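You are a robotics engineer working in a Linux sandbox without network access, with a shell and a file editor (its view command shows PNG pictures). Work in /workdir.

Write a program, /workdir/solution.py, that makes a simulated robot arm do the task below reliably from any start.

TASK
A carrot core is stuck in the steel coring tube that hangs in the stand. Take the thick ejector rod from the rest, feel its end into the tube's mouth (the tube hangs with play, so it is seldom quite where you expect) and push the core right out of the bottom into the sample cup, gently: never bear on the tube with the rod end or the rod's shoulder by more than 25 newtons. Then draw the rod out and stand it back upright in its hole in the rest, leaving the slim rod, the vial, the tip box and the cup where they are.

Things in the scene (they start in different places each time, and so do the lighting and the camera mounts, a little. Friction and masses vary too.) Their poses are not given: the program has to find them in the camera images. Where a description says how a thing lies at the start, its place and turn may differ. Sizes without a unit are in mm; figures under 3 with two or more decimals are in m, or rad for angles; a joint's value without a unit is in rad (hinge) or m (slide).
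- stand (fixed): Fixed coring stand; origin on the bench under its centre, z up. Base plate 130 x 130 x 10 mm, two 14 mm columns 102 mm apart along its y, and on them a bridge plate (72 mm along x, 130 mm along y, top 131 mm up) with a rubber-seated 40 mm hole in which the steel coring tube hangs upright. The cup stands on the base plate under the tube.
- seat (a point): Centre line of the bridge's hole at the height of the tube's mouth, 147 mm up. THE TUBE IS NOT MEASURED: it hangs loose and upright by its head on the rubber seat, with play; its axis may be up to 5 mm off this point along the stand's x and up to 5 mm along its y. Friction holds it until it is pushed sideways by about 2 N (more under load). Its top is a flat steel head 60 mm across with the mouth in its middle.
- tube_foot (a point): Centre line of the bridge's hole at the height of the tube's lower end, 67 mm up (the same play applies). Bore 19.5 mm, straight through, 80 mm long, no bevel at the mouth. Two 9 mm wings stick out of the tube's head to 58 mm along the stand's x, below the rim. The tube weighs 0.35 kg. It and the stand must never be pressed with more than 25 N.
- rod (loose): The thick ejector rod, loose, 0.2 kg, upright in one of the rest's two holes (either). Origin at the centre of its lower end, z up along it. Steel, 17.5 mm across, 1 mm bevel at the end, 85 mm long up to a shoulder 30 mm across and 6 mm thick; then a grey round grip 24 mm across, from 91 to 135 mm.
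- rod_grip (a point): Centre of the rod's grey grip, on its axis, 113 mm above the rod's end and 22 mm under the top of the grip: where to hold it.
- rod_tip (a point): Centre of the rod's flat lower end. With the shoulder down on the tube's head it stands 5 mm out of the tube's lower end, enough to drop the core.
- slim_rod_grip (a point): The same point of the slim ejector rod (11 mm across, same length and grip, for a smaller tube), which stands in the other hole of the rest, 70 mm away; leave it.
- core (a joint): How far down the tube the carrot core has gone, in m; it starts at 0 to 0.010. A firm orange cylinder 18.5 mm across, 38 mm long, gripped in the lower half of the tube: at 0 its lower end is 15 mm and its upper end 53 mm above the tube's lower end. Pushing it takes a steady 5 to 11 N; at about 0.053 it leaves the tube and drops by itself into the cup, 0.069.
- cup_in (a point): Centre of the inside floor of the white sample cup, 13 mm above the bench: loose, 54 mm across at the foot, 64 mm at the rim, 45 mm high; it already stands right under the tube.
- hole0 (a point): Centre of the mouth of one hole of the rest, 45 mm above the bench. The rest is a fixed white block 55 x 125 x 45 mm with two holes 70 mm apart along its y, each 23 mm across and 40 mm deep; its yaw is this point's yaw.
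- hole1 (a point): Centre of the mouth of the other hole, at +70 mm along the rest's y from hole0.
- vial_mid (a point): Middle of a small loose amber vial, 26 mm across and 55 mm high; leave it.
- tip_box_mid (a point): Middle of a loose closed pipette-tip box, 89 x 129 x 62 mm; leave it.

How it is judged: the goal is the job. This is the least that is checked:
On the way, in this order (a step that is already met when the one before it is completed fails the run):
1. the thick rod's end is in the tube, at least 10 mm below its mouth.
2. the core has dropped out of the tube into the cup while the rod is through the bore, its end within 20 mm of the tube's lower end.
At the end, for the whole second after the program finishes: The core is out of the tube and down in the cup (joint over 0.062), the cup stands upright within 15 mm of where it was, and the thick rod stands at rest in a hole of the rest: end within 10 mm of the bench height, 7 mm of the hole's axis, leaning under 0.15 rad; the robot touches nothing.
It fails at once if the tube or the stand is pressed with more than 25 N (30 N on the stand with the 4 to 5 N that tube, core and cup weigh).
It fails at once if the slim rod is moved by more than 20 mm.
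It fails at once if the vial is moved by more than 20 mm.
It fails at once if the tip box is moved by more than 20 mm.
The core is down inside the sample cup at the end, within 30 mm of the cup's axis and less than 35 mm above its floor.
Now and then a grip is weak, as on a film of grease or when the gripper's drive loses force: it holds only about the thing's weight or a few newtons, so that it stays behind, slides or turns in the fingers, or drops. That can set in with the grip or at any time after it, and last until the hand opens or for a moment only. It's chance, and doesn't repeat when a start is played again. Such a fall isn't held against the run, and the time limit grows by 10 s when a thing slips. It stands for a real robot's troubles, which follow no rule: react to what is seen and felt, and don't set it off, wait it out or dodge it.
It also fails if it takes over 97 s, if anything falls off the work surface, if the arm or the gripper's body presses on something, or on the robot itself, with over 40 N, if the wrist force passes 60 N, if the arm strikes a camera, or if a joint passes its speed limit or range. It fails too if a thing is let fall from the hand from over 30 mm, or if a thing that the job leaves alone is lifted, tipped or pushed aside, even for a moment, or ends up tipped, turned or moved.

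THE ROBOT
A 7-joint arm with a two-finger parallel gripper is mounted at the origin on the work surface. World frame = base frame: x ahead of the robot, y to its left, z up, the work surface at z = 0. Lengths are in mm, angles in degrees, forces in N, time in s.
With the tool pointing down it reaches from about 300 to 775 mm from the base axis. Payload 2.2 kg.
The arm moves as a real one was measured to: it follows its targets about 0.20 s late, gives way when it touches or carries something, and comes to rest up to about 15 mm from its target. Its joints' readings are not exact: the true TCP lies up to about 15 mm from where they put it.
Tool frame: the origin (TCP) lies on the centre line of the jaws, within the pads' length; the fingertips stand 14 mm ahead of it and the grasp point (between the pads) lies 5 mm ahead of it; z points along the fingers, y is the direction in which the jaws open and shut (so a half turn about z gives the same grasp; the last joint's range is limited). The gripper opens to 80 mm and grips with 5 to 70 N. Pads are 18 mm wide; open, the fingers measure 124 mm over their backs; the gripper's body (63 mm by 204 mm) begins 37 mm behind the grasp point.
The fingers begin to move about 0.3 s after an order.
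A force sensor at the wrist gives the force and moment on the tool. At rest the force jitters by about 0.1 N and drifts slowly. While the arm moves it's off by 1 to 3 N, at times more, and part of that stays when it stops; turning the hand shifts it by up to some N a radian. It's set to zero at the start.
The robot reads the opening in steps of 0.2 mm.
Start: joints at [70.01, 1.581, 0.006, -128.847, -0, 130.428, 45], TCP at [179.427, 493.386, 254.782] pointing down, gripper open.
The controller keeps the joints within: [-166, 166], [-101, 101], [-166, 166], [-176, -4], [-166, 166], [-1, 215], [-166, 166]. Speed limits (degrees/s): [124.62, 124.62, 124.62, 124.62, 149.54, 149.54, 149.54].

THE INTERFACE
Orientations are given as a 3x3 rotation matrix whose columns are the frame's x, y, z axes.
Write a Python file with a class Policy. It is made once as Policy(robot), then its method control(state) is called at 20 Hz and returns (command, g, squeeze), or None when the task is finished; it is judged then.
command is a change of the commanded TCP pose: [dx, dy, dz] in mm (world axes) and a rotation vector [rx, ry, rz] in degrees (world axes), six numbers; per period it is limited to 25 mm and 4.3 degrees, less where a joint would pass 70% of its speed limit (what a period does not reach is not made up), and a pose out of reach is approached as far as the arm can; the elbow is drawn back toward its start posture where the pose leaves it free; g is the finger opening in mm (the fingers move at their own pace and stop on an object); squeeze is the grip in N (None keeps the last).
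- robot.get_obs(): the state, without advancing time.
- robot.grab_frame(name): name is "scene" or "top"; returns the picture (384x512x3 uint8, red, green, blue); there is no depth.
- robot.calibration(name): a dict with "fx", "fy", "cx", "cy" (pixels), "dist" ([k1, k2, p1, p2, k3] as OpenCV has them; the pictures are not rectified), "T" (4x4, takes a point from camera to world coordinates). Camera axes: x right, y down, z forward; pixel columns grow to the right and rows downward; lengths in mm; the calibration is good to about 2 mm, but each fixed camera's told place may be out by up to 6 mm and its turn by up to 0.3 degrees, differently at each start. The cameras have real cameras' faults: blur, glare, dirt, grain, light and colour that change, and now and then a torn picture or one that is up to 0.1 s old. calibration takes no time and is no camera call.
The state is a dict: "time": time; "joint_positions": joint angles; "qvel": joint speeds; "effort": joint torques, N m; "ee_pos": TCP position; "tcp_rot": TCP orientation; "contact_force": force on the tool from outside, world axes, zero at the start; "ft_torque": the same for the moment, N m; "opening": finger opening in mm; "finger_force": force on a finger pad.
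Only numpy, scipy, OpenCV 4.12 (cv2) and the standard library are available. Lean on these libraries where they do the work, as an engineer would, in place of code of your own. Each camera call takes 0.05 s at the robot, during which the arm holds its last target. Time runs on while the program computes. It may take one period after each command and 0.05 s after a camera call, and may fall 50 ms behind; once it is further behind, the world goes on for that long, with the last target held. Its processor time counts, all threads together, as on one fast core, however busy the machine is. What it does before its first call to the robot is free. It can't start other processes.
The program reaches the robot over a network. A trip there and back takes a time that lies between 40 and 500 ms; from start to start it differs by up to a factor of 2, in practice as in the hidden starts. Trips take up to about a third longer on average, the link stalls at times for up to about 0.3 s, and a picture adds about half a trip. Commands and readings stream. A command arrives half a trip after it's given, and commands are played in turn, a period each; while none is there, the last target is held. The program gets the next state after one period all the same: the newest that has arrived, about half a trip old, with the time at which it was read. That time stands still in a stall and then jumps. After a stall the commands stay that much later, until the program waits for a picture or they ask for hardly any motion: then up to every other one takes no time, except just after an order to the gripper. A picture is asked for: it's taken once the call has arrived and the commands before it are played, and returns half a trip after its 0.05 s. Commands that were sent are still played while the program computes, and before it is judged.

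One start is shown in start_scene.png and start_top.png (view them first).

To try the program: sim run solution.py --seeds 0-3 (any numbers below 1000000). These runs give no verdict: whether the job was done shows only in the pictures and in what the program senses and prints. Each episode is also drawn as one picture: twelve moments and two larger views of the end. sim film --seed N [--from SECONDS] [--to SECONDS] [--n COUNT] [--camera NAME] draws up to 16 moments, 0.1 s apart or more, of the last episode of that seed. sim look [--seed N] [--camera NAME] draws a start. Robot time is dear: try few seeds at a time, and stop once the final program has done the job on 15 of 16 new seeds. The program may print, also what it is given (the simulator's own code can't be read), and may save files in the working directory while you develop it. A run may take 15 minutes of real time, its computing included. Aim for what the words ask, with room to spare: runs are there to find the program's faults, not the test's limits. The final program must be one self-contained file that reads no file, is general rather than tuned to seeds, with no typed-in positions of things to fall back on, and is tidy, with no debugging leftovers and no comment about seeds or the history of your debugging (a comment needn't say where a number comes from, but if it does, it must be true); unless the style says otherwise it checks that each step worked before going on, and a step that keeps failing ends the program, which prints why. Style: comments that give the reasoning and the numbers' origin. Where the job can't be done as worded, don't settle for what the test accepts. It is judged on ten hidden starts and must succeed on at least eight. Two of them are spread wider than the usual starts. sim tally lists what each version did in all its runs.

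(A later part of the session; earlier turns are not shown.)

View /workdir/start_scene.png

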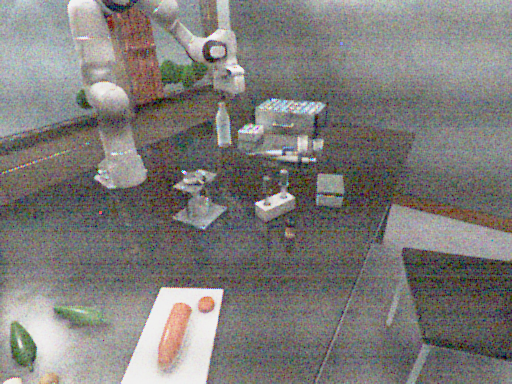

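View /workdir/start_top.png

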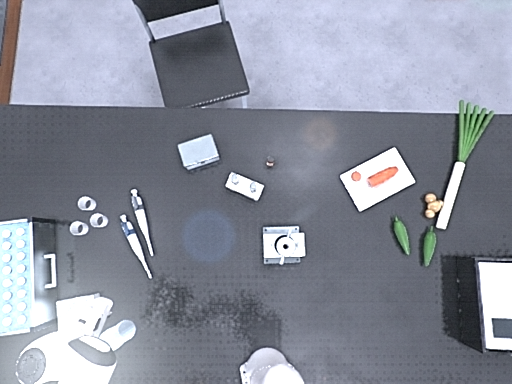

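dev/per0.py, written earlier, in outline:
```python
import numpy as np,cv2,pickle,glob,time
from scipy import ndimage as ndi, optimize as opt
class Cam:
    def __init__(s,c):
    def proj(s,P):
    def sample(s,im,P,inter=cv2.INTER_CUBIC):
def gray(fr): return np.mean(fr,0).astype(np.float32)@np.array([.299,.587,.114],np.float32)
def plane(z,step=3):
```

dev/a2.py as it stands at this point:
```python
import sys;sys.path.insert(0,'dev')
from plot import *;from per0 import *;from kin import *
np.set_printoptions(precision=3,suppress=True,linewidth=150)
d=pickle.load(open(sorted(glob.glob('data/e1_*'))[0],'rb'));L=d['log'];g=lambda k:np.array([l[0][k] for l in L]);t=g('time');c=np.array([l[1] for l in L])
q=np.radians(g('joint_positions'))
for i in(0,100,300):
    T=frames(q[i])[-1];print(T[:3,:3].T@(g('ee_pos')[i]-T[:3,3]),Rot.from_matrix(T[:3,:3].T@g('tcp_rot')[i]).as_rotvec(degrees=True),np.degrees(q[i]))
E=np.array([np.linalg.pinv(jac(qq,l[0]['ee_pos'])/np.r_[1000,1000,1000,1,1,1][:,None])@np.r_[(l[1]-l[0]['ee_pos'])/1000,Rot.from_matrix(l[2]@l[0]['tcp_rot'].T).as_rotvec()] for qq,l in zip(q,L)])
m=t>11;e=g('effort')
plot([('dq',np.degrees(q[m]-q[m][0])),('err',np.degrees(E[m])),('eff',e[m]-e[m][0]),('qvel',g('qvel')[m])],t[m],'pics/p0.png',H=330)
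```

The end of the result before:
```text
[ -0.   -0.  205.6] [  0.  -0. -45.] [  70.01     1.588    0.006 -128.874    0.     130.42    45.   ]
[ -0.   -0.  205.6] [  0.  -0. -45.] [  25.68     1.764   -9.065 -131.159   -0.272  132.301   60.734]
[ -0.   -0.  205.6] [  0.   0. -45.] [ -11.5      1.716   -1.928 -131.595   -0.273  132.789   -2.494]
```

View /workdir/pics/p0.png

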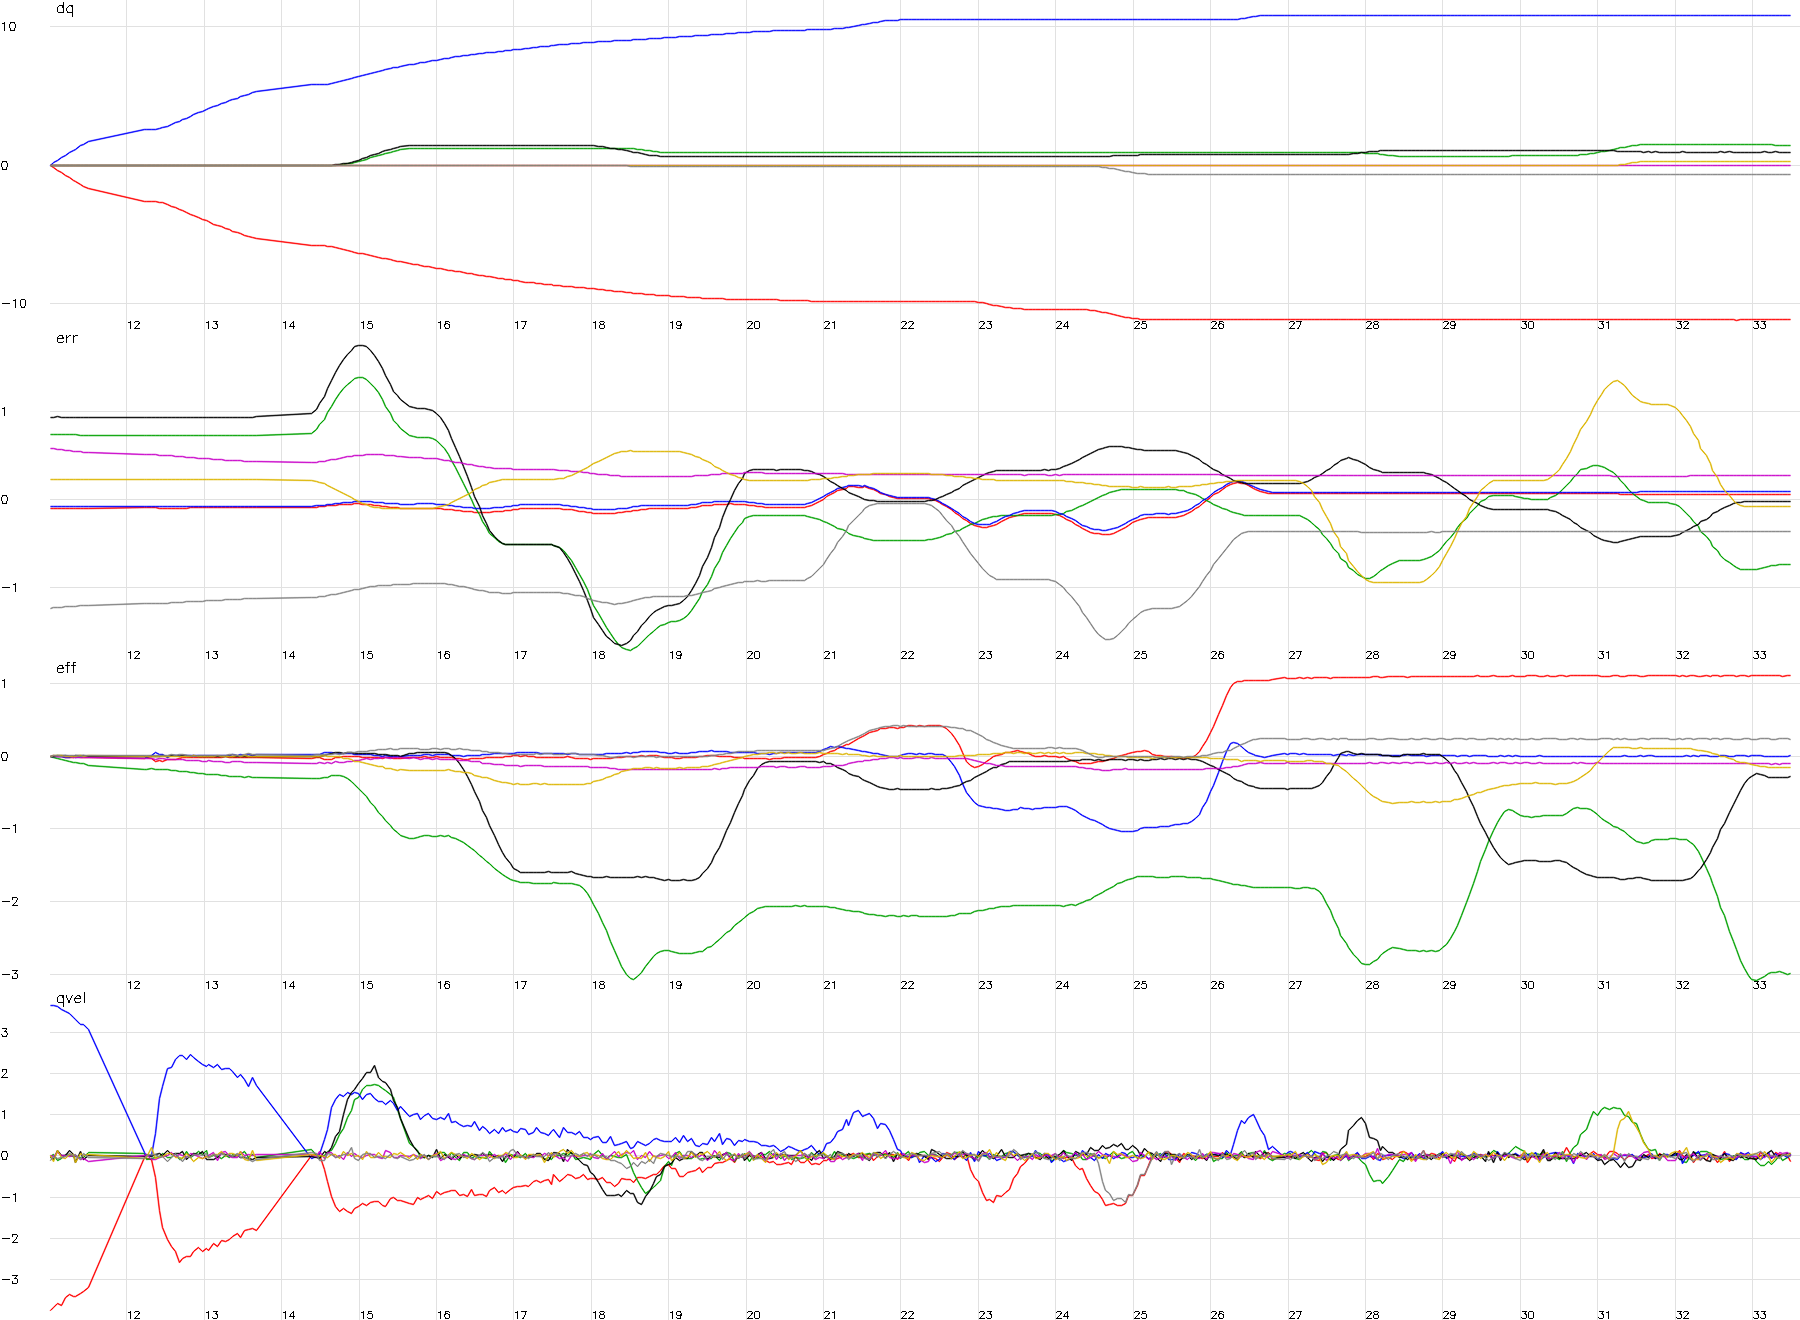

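```bash
cd /workdir; cat >> dev/a2.py <<'E'
S=np.r_[1000,1000,1000,1,1,1][:,None]
J=np.array([jac(qq,l[0]['ee_pos'])/S for qq,l in zip(q,L)]);qd=np.radians(g('qvel'))
for off in (0,98.6):
 Jf=np.array([jac(qq,l[0]['ee_pos']-off*l[0]['tcp_rot'][:,2])/S for qq,l in zip(q,L)])
 for lag in (1,2,3,4):
  E=np.array([np.linalg.pinv(J[i])@np.r_[(L[max(i-lag,0)][1]-L[i][0]['ee_pos'])/1000,Rot.from_matrix(L[max(i-lag,0)][2]@L[i][0]['tcp_rot'].T).as_rotvec()] for i in range(len(L))])
  m=t>15;print('off',off,'lag',lag)
  for j in(1,3,4,5,6):
    JJt=np.einsum('nki,nkj->nij',Jf[:,:3],Jf[:,:3]);JJr=np.einsum('nki,nkj->nij',Jf[:,3:],Jf[:,3:])
    cols=[E[:,j],(JJt[:,j]*E).sum(1),(JJr[:,j]*E).sum(1),-qd[:,j],-(JJt[:,j]*qd).sum(1),-(JJr[:,j]*qd).sum(1),q[:,1],q[:,3],q[:,2],t*0+1]
    A=np.array(cols).T[m];x=np.linalg.lstsq(A,e[m,j],rcond=None)[0];print(j+1,x[:6],(A@x-e[m,j]).std().round(3))
E
python3 dev/a2.py
```

```text
[ -0.   -0.  205.6] [  0.  -0. -45.] [  70.01     1.588    0.006 -128.874    0.     130.42    45.   ]
[ -0.   -0.  205.6] [  0.  -0. -45.] [  25.68     1.764   -9.065 -131.159   -0.272  132.301   60.734]
[ -0.   -0.  205.6] [  0.   0. -45.] [ -11.5      1.716   -1.928 -131.595   -0.273  132.789   -2.494]
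off 0 lag 1
2 [ 41.238 300.534 -25.415   1.473 114.37  -13.421] 0.128
4 [ 14.528 388.366  20.5     9.29   67.682  -3.409] 0.129
5 [23.073 60.697 15.022 -1.991 14.822  1.774] 0.005
6 [ 16.341 178.56   30.081   2.124   7.308   1.898] 0.019
7 [ 8.32   0.    18.292  1.593 -0.     0.939] 0.008
off 0 lag 2
2 [ 41.93  318.172 -13.309   3.879  97.091 -10.903] 0.094
4 [ 12.422 407.276  11.769   6.728  72.76   -5.333] 0.093
5 [23.666 69.153 14.678 -1.914 15.598  1.773] 0.005
6 [ 16.899 180.894  26.917   1.925  11.267   1.601] 0.015
7 [ 9.119 -0.    17.046  1.636  0.     0.968] 0.007
off 0 lag 3
2 [ 42.557 333.158  -1.075   5.955  74.132  -7.722] 0.058
4 [ 10.457 422.329   3.677   4.507  69.65   -6.131] 0.058
5 [24.428 76.99  14.308 -1.828 15.114  1.78 ] 0.005
6 [ 17.377 182.709  23.88    1.521  13.617   1.549] 0.01
7 [ 9.734  0.    15.987  1.5    0.     1.175] 0.006
off 0 lag 4
2 [ 43.081 344.989  10.973   7.588  45.322  -3.777] 0.027
4 [  8.667 433.392  -3.545   2.722  57.481  -5.465] 0.029
5 [25.324 83.508 13.945 -1.755 13.178  1.798] 0.005
6 [ 17.753 183.901  21.065   0.894  14.061   1.773] 0.008
7 [10.094 -0.    15.235  1.176 -0.     1.559] 0.005
off 98.6 lag 1
2 [ 30.295 334.994 -21.186  -2.735 127.647 -11.784] 0.128
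4 [ 28.313 358.684  42.021  11.678  62.538   0.391] 0.129
5 [ 23.128 295.053  15.024  -1.887  71.486   1.766] 0.005
6 [ 23.774 392.709  24.084   2.452  16.929   1.595] 0.019
7 [ 8.32  -0.    18.292  1.593 -0.     0.939] 0.008
off 98.6 lag 2
2 [ 30.344 354.661  -8.829   0.308 108.358  -9.513] 0.094
4 [ 26.877 376.166  34.351   9.296  67.199  -1.239] 0.093
5 [ 23.722 336.22   14.681  -1.805  75.308   1.766] 0.005
6 [ 24.428 397.785  20.838   2.418  25.633   1.165] 0.014
7 [ 9.119  0.    17.046  1.636 -0.     0.968] 0.007
off 98.6 lag 3
2 [ 30.426 371.371   3.618   3.23   82.711  -6.655] 0.058
4 [ 25.446 390.082  27.104   6.965  64.291  -2.203] 0.058
5 [ 24.484 374.309  14.312  -1.722  72.93    1.772] 0.005
6 [ 24.98  401.726  17.736   2.111  30.806   1.032] 0.01
7 [ 9.734 -0.    15.987  1.5   -0.     1.175] 0.006
off 98.6 lag 4
2 [ 30.521 384.562  15.836   5.926  50.517  -3.115] 0.027
4 [ 24.048 400.308  20.506   4.749  53.014  -2.208] 0.029
5 [ 25.375 405.892  13.95   -1.66   63.407   1.788] 0.005
6 [ 25.403 404.297  14.878   1.503  31.795   1.241] 0.008
7 [10.094 -0.    15.235  1.176 -0.     1.559] 0.005
```

```bash
cd /workdir; sed -i '/^for off in/,$d' dev/a2.py; cat >> dev/a2.py <<'E'
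Jf=np.array([jac(qq,l[0]['ee_pos']-98.6*l[0]['tcp_rot'][:,2])/S for qq,l in zip(q,L)])
Kq=np.diag([40,30,50,25,35,25,10.]);Kx=np.diag([400]*3+[15]*3);Dq=np.diag([4,6,5,5,3,2,1.]);Dx=np.diag([37]*3+[2]*3)
for lag in(4,5):
 E=np.array([np.linalg.pinv(J[i])@np.r_[(L[max(i-lag,0)][1]-L[i][0]['ee_pos'])/1000,Rot.from_matrix(L[max(i-lag,0)][2]@L[i][0]['tcp_rot'].T).as_rotvec()] for i in range(len(L))])
 tau=np.array([(Kq+j.T@Kx@j)@x-(Dq+j.T@Dx@j)@v for j,x,v in zip(Jf,E,qd)])
 for j in range(7):
    v=np.degrees(qd[:,j]);m=t>10.5
    print(j+1,[(np.median(tau[m&(s*v>.3),j]).round(2),np.median(e[m&(s*v>.3),j]).round(2),(m&(s*v>.3)).sum()) for s in(1,-1)],[np.median(e[(s*v>.3),j]).round(2) for s in(1,-1)])
plot([('tau',tau.clip(-1.5,1.5)),('eff',e[:,[0,2,4,6]].clip(-1.5,1.5)),('qvel',g('qvel').clip(-3,3))],t,'pics/p0.png',H=400)
E
python3 dev/a2.py 2>&1 | grep -v -i warn
```

View /workdir/pics/p0.png

```text
  return _methods._mean(a, axis=axis, dtype=dtype,
  ret = ret.dtype.type(ret / rcount)
[ -0.   -0.  205.6] [  0.  -0. -45.] [  70.01     1.588    0.006 -128.874    0.     130.42    45.   ]
[ -0.   -0.  205.6] [  0.  -0. -45.] [  25.68     1.764   -9.065 -131.159   -0.272  132.301   60.734]
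[ -0.   -0.  205.6] [  0.   0. -45.] [ -11.5      1.716   -1.928 -131.595   -0.273  132.789   -2.494]
1 [(np.float64(nan), np.float64(nan), np.int64(0)), (np.float64(-0.13), np.float64(-0.67), np.int64(174))] [np.float64(nan), np.float64(-0.67)]
2 [(np.float64(0.15), np.float64(-28.56), np.int64(37)), (np.float64(-1.9), np.float64(-30.48), np.int64(16))] [np.float64(-28.2), np.float64(-30.11)]
3 [(np.float64(-0.24), np.float64(0.55), np.int64(175)), (np.float64(nan), np.float64(nan), np.int64(0))] [np.float64(0.55), np.float64(-0.6)]
4 [(np.float64(1.38), np.float64(21.78), np.int64(28)), (np.float64(-0.37), np.float64(20.08), np.int64(19))] [np.float64(21.79), np.float64(20.43)]
5 [(np.float64(nan), np.float64(nan), np.int64(0)), (np.float64(nan), np.float64(nan), np.int64(0))] [np.float64(1.47), np.float64(-0.2)]
6 [(np.float64(0.61), np.float64(2.86), np.int64(8)), (np.float64(nan), np.float64(nan), np.int64(0))] [np.float64(2.86), np.float64(1.71)]
7 [(np.float64(nan), np.float64(nan), np.int64(0)), (np.float64(-0.4), np.float64(-0.39), np.int64(13))] [np.float64(0.43), np.float64(-0.4)]
1 [(np.float64(nan), np.float64(nan), np.int64(0)), (np.float64(-0.12), np.float64(-0.67), np.int64(174))] [np.float64(nan), np.float64(-0.67)]
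2 [(np.float64(0.07), np.float64(-28.56), np.int64(37)), (np.float64(-1.82), np.float64(-30.48), np.int64(16))] [np.float64(-28.2), np.float64(-30.11)]
3 [(np.float64(-0.23), np.float64(0.55), np.int64(175)), (np.float64(nan), np.float64(nan), np.int64(0))] [np.float64(0.55), np.float64(-0.6)]
4 [(np.float64(1.31), np.float64(21.78), np.int64(28)), (np.float64(-0.27), np.float64(20.08), np.int64(19))] [np.float64(21.79), np.float64(20.43)]
5 [(np.float64(nan), np.float64(nan), np.int64(0)), (np.float64(nan), np.float64(nan), np.int64(0))] [np.float64(1.47), np.float64(-0.2)]
6 [(np.float64(0.61), np.float64(2.86), np.int64(8)), (np.float64(nan), np.float64(nan), np.int64(0))] [np.float64(2.86), np.float64(1.71)]
7 [(np.float64(nan), np.float64(nan), np.int64(0)), (np.float64(-0.39), np.float64(-0.39), np.int64(13))] [np.float64(0.43), np.float64(-0.4)]
```

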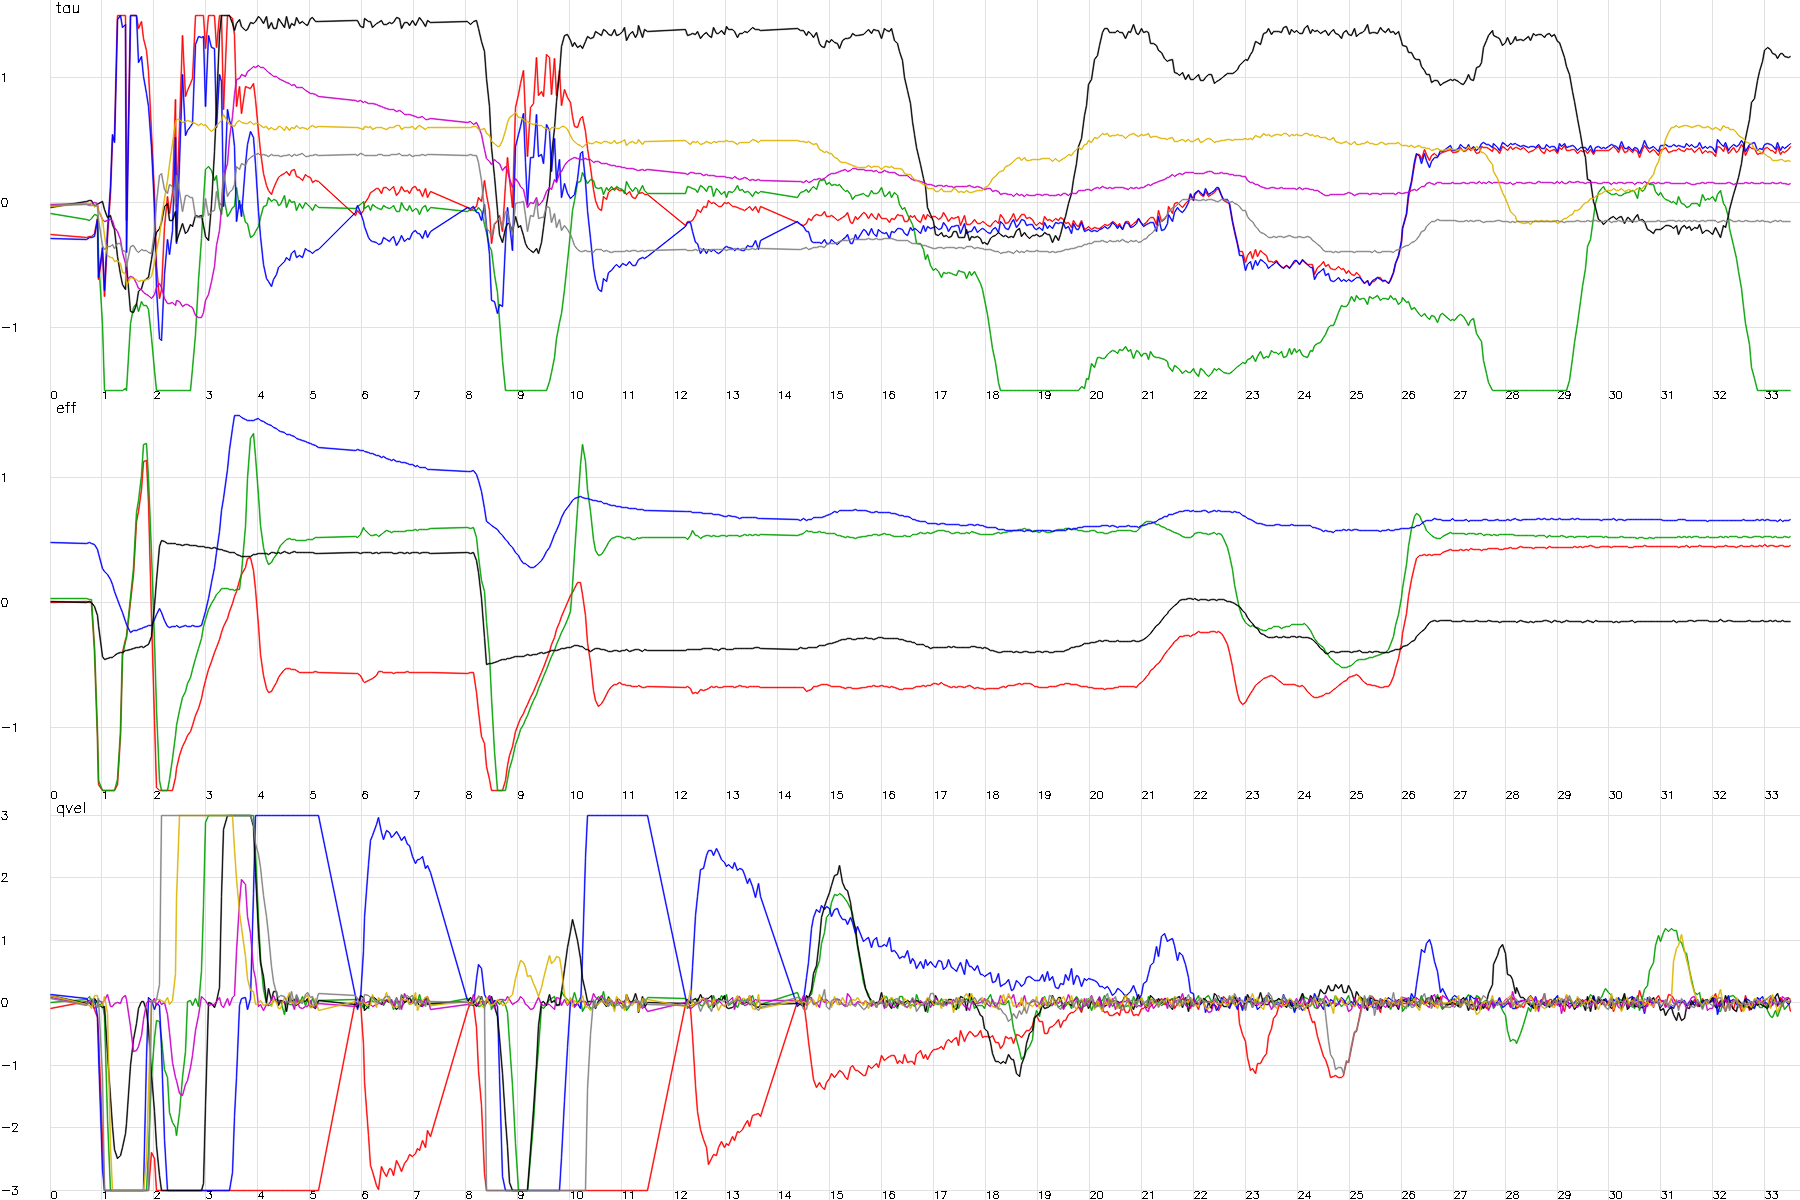

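```bash
cd /workdir; cat > dev/a3.py <<'E'
import sys;sys.path.insert(0,'dev')
from per0 import *
rows=[]
for k,c in(('48918481',[499,66]),('61831084',[544,96]),('16081363',[457,225]),('79785164',[448,45])):
    d=pickle.load(open(f'data/cap_{k}.pkl','rb'));C=Cam(d['cal']['scene']);im=np.mean(d['scene'],0);u,v=C.proj([*c,70]).round().astype(int)
    vs=[im.mean(2),im[...,1]]
    for pat in([0,1,1,2],[2,1,1,0],[1,0,2,1],[1,2,0,1]):
        r=np.zeros(im.shape[:2]);s=im/np.median(im[v-27:v+27,u-25:u+25],(0,1))
        for i,ch in enumerate(pat): r[i//2::2,i%2::2]=s[i//2::2,i%2::2,ch]
        vs.append(r)
    rows.append(np.hstack([cv2.resize(cv2.normalize(x[v-30:v+24,u-25:u+25],None,0,255,cv2.NORM_MINMAX),None,fx=6,fy=6,interpolation=cv2.INTER_NEAREST) for x in vs]))
    print([np.abs(f.astype(float)-im).mean().round(1) for f in d['scene']],[f.mean().round(1) for f in d['scene']],[f.mean().round(1) for f in d['top']])
cv2.imwrite('pics/z.png',np.vstack(rows).astype(np.uint8))
E
python3 dev/a3.py
```

View /workdir/pics/z.png

```text
[np.float64(1.7), np.float64(1.7), np.float64(1.7), np.float64(1.7), np.float64(1.7), np.float64(1.7)] [np.float64(116.6), np.float64(116.5), np.float64(116.6), np.float64(116.5), np.float64(116.5), np.float64(116.6)] [np.float64(110.9), np.float64(111.2), np.float64(111.2), np.float64(111.5), np.float64(111.1), np.float64(110.9)]
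[np.float64(0.9), np.float64(1.0), np.float64(0.8), np.float64(1.0), np.float64(1.0), np.float64(0.8)] [np.float64(117.8), np.float64(117.8), np.float64(117.7), np.float64(117.8), np.float64(117.7), np.float64(117.7)] [np.float64(122.6), np.float64(122.6), np.float64(122.5), np.float64(122.8), np.float64(122.5), np.float64(122.5)]
[np.float64(4.7), np.float64(4.7), np.float64(4.7), np.float64(4.7), np.float64(4.7), np.float64(4.7)] [np.float64(125.2), np.float64(124.9), np.float64(125.2), np.float64(125.3), np.float64(125.2), np.float64(125.1)] [np.float64(109.6), np.float64(108.6), np.float64(109.3), np.float64(110.6), np.float64(108.7), np.float64(109.4)]
[np.float64(0.7), np.float64(0.7), np.float64(0.7), np.float64(0.7), np.float64(0.7), np.float64(0.7)] [np.float64(143.9), np.float64(143.9), np.float64(143.9), np.float64(143.9), np.float64(143.9), np.float64(143.9)] [np.float64(74.9), np.float64(75.2), np.float64(77.6), np.float64(77.7), np.float64(76.4), np.float64(76.0)]
```

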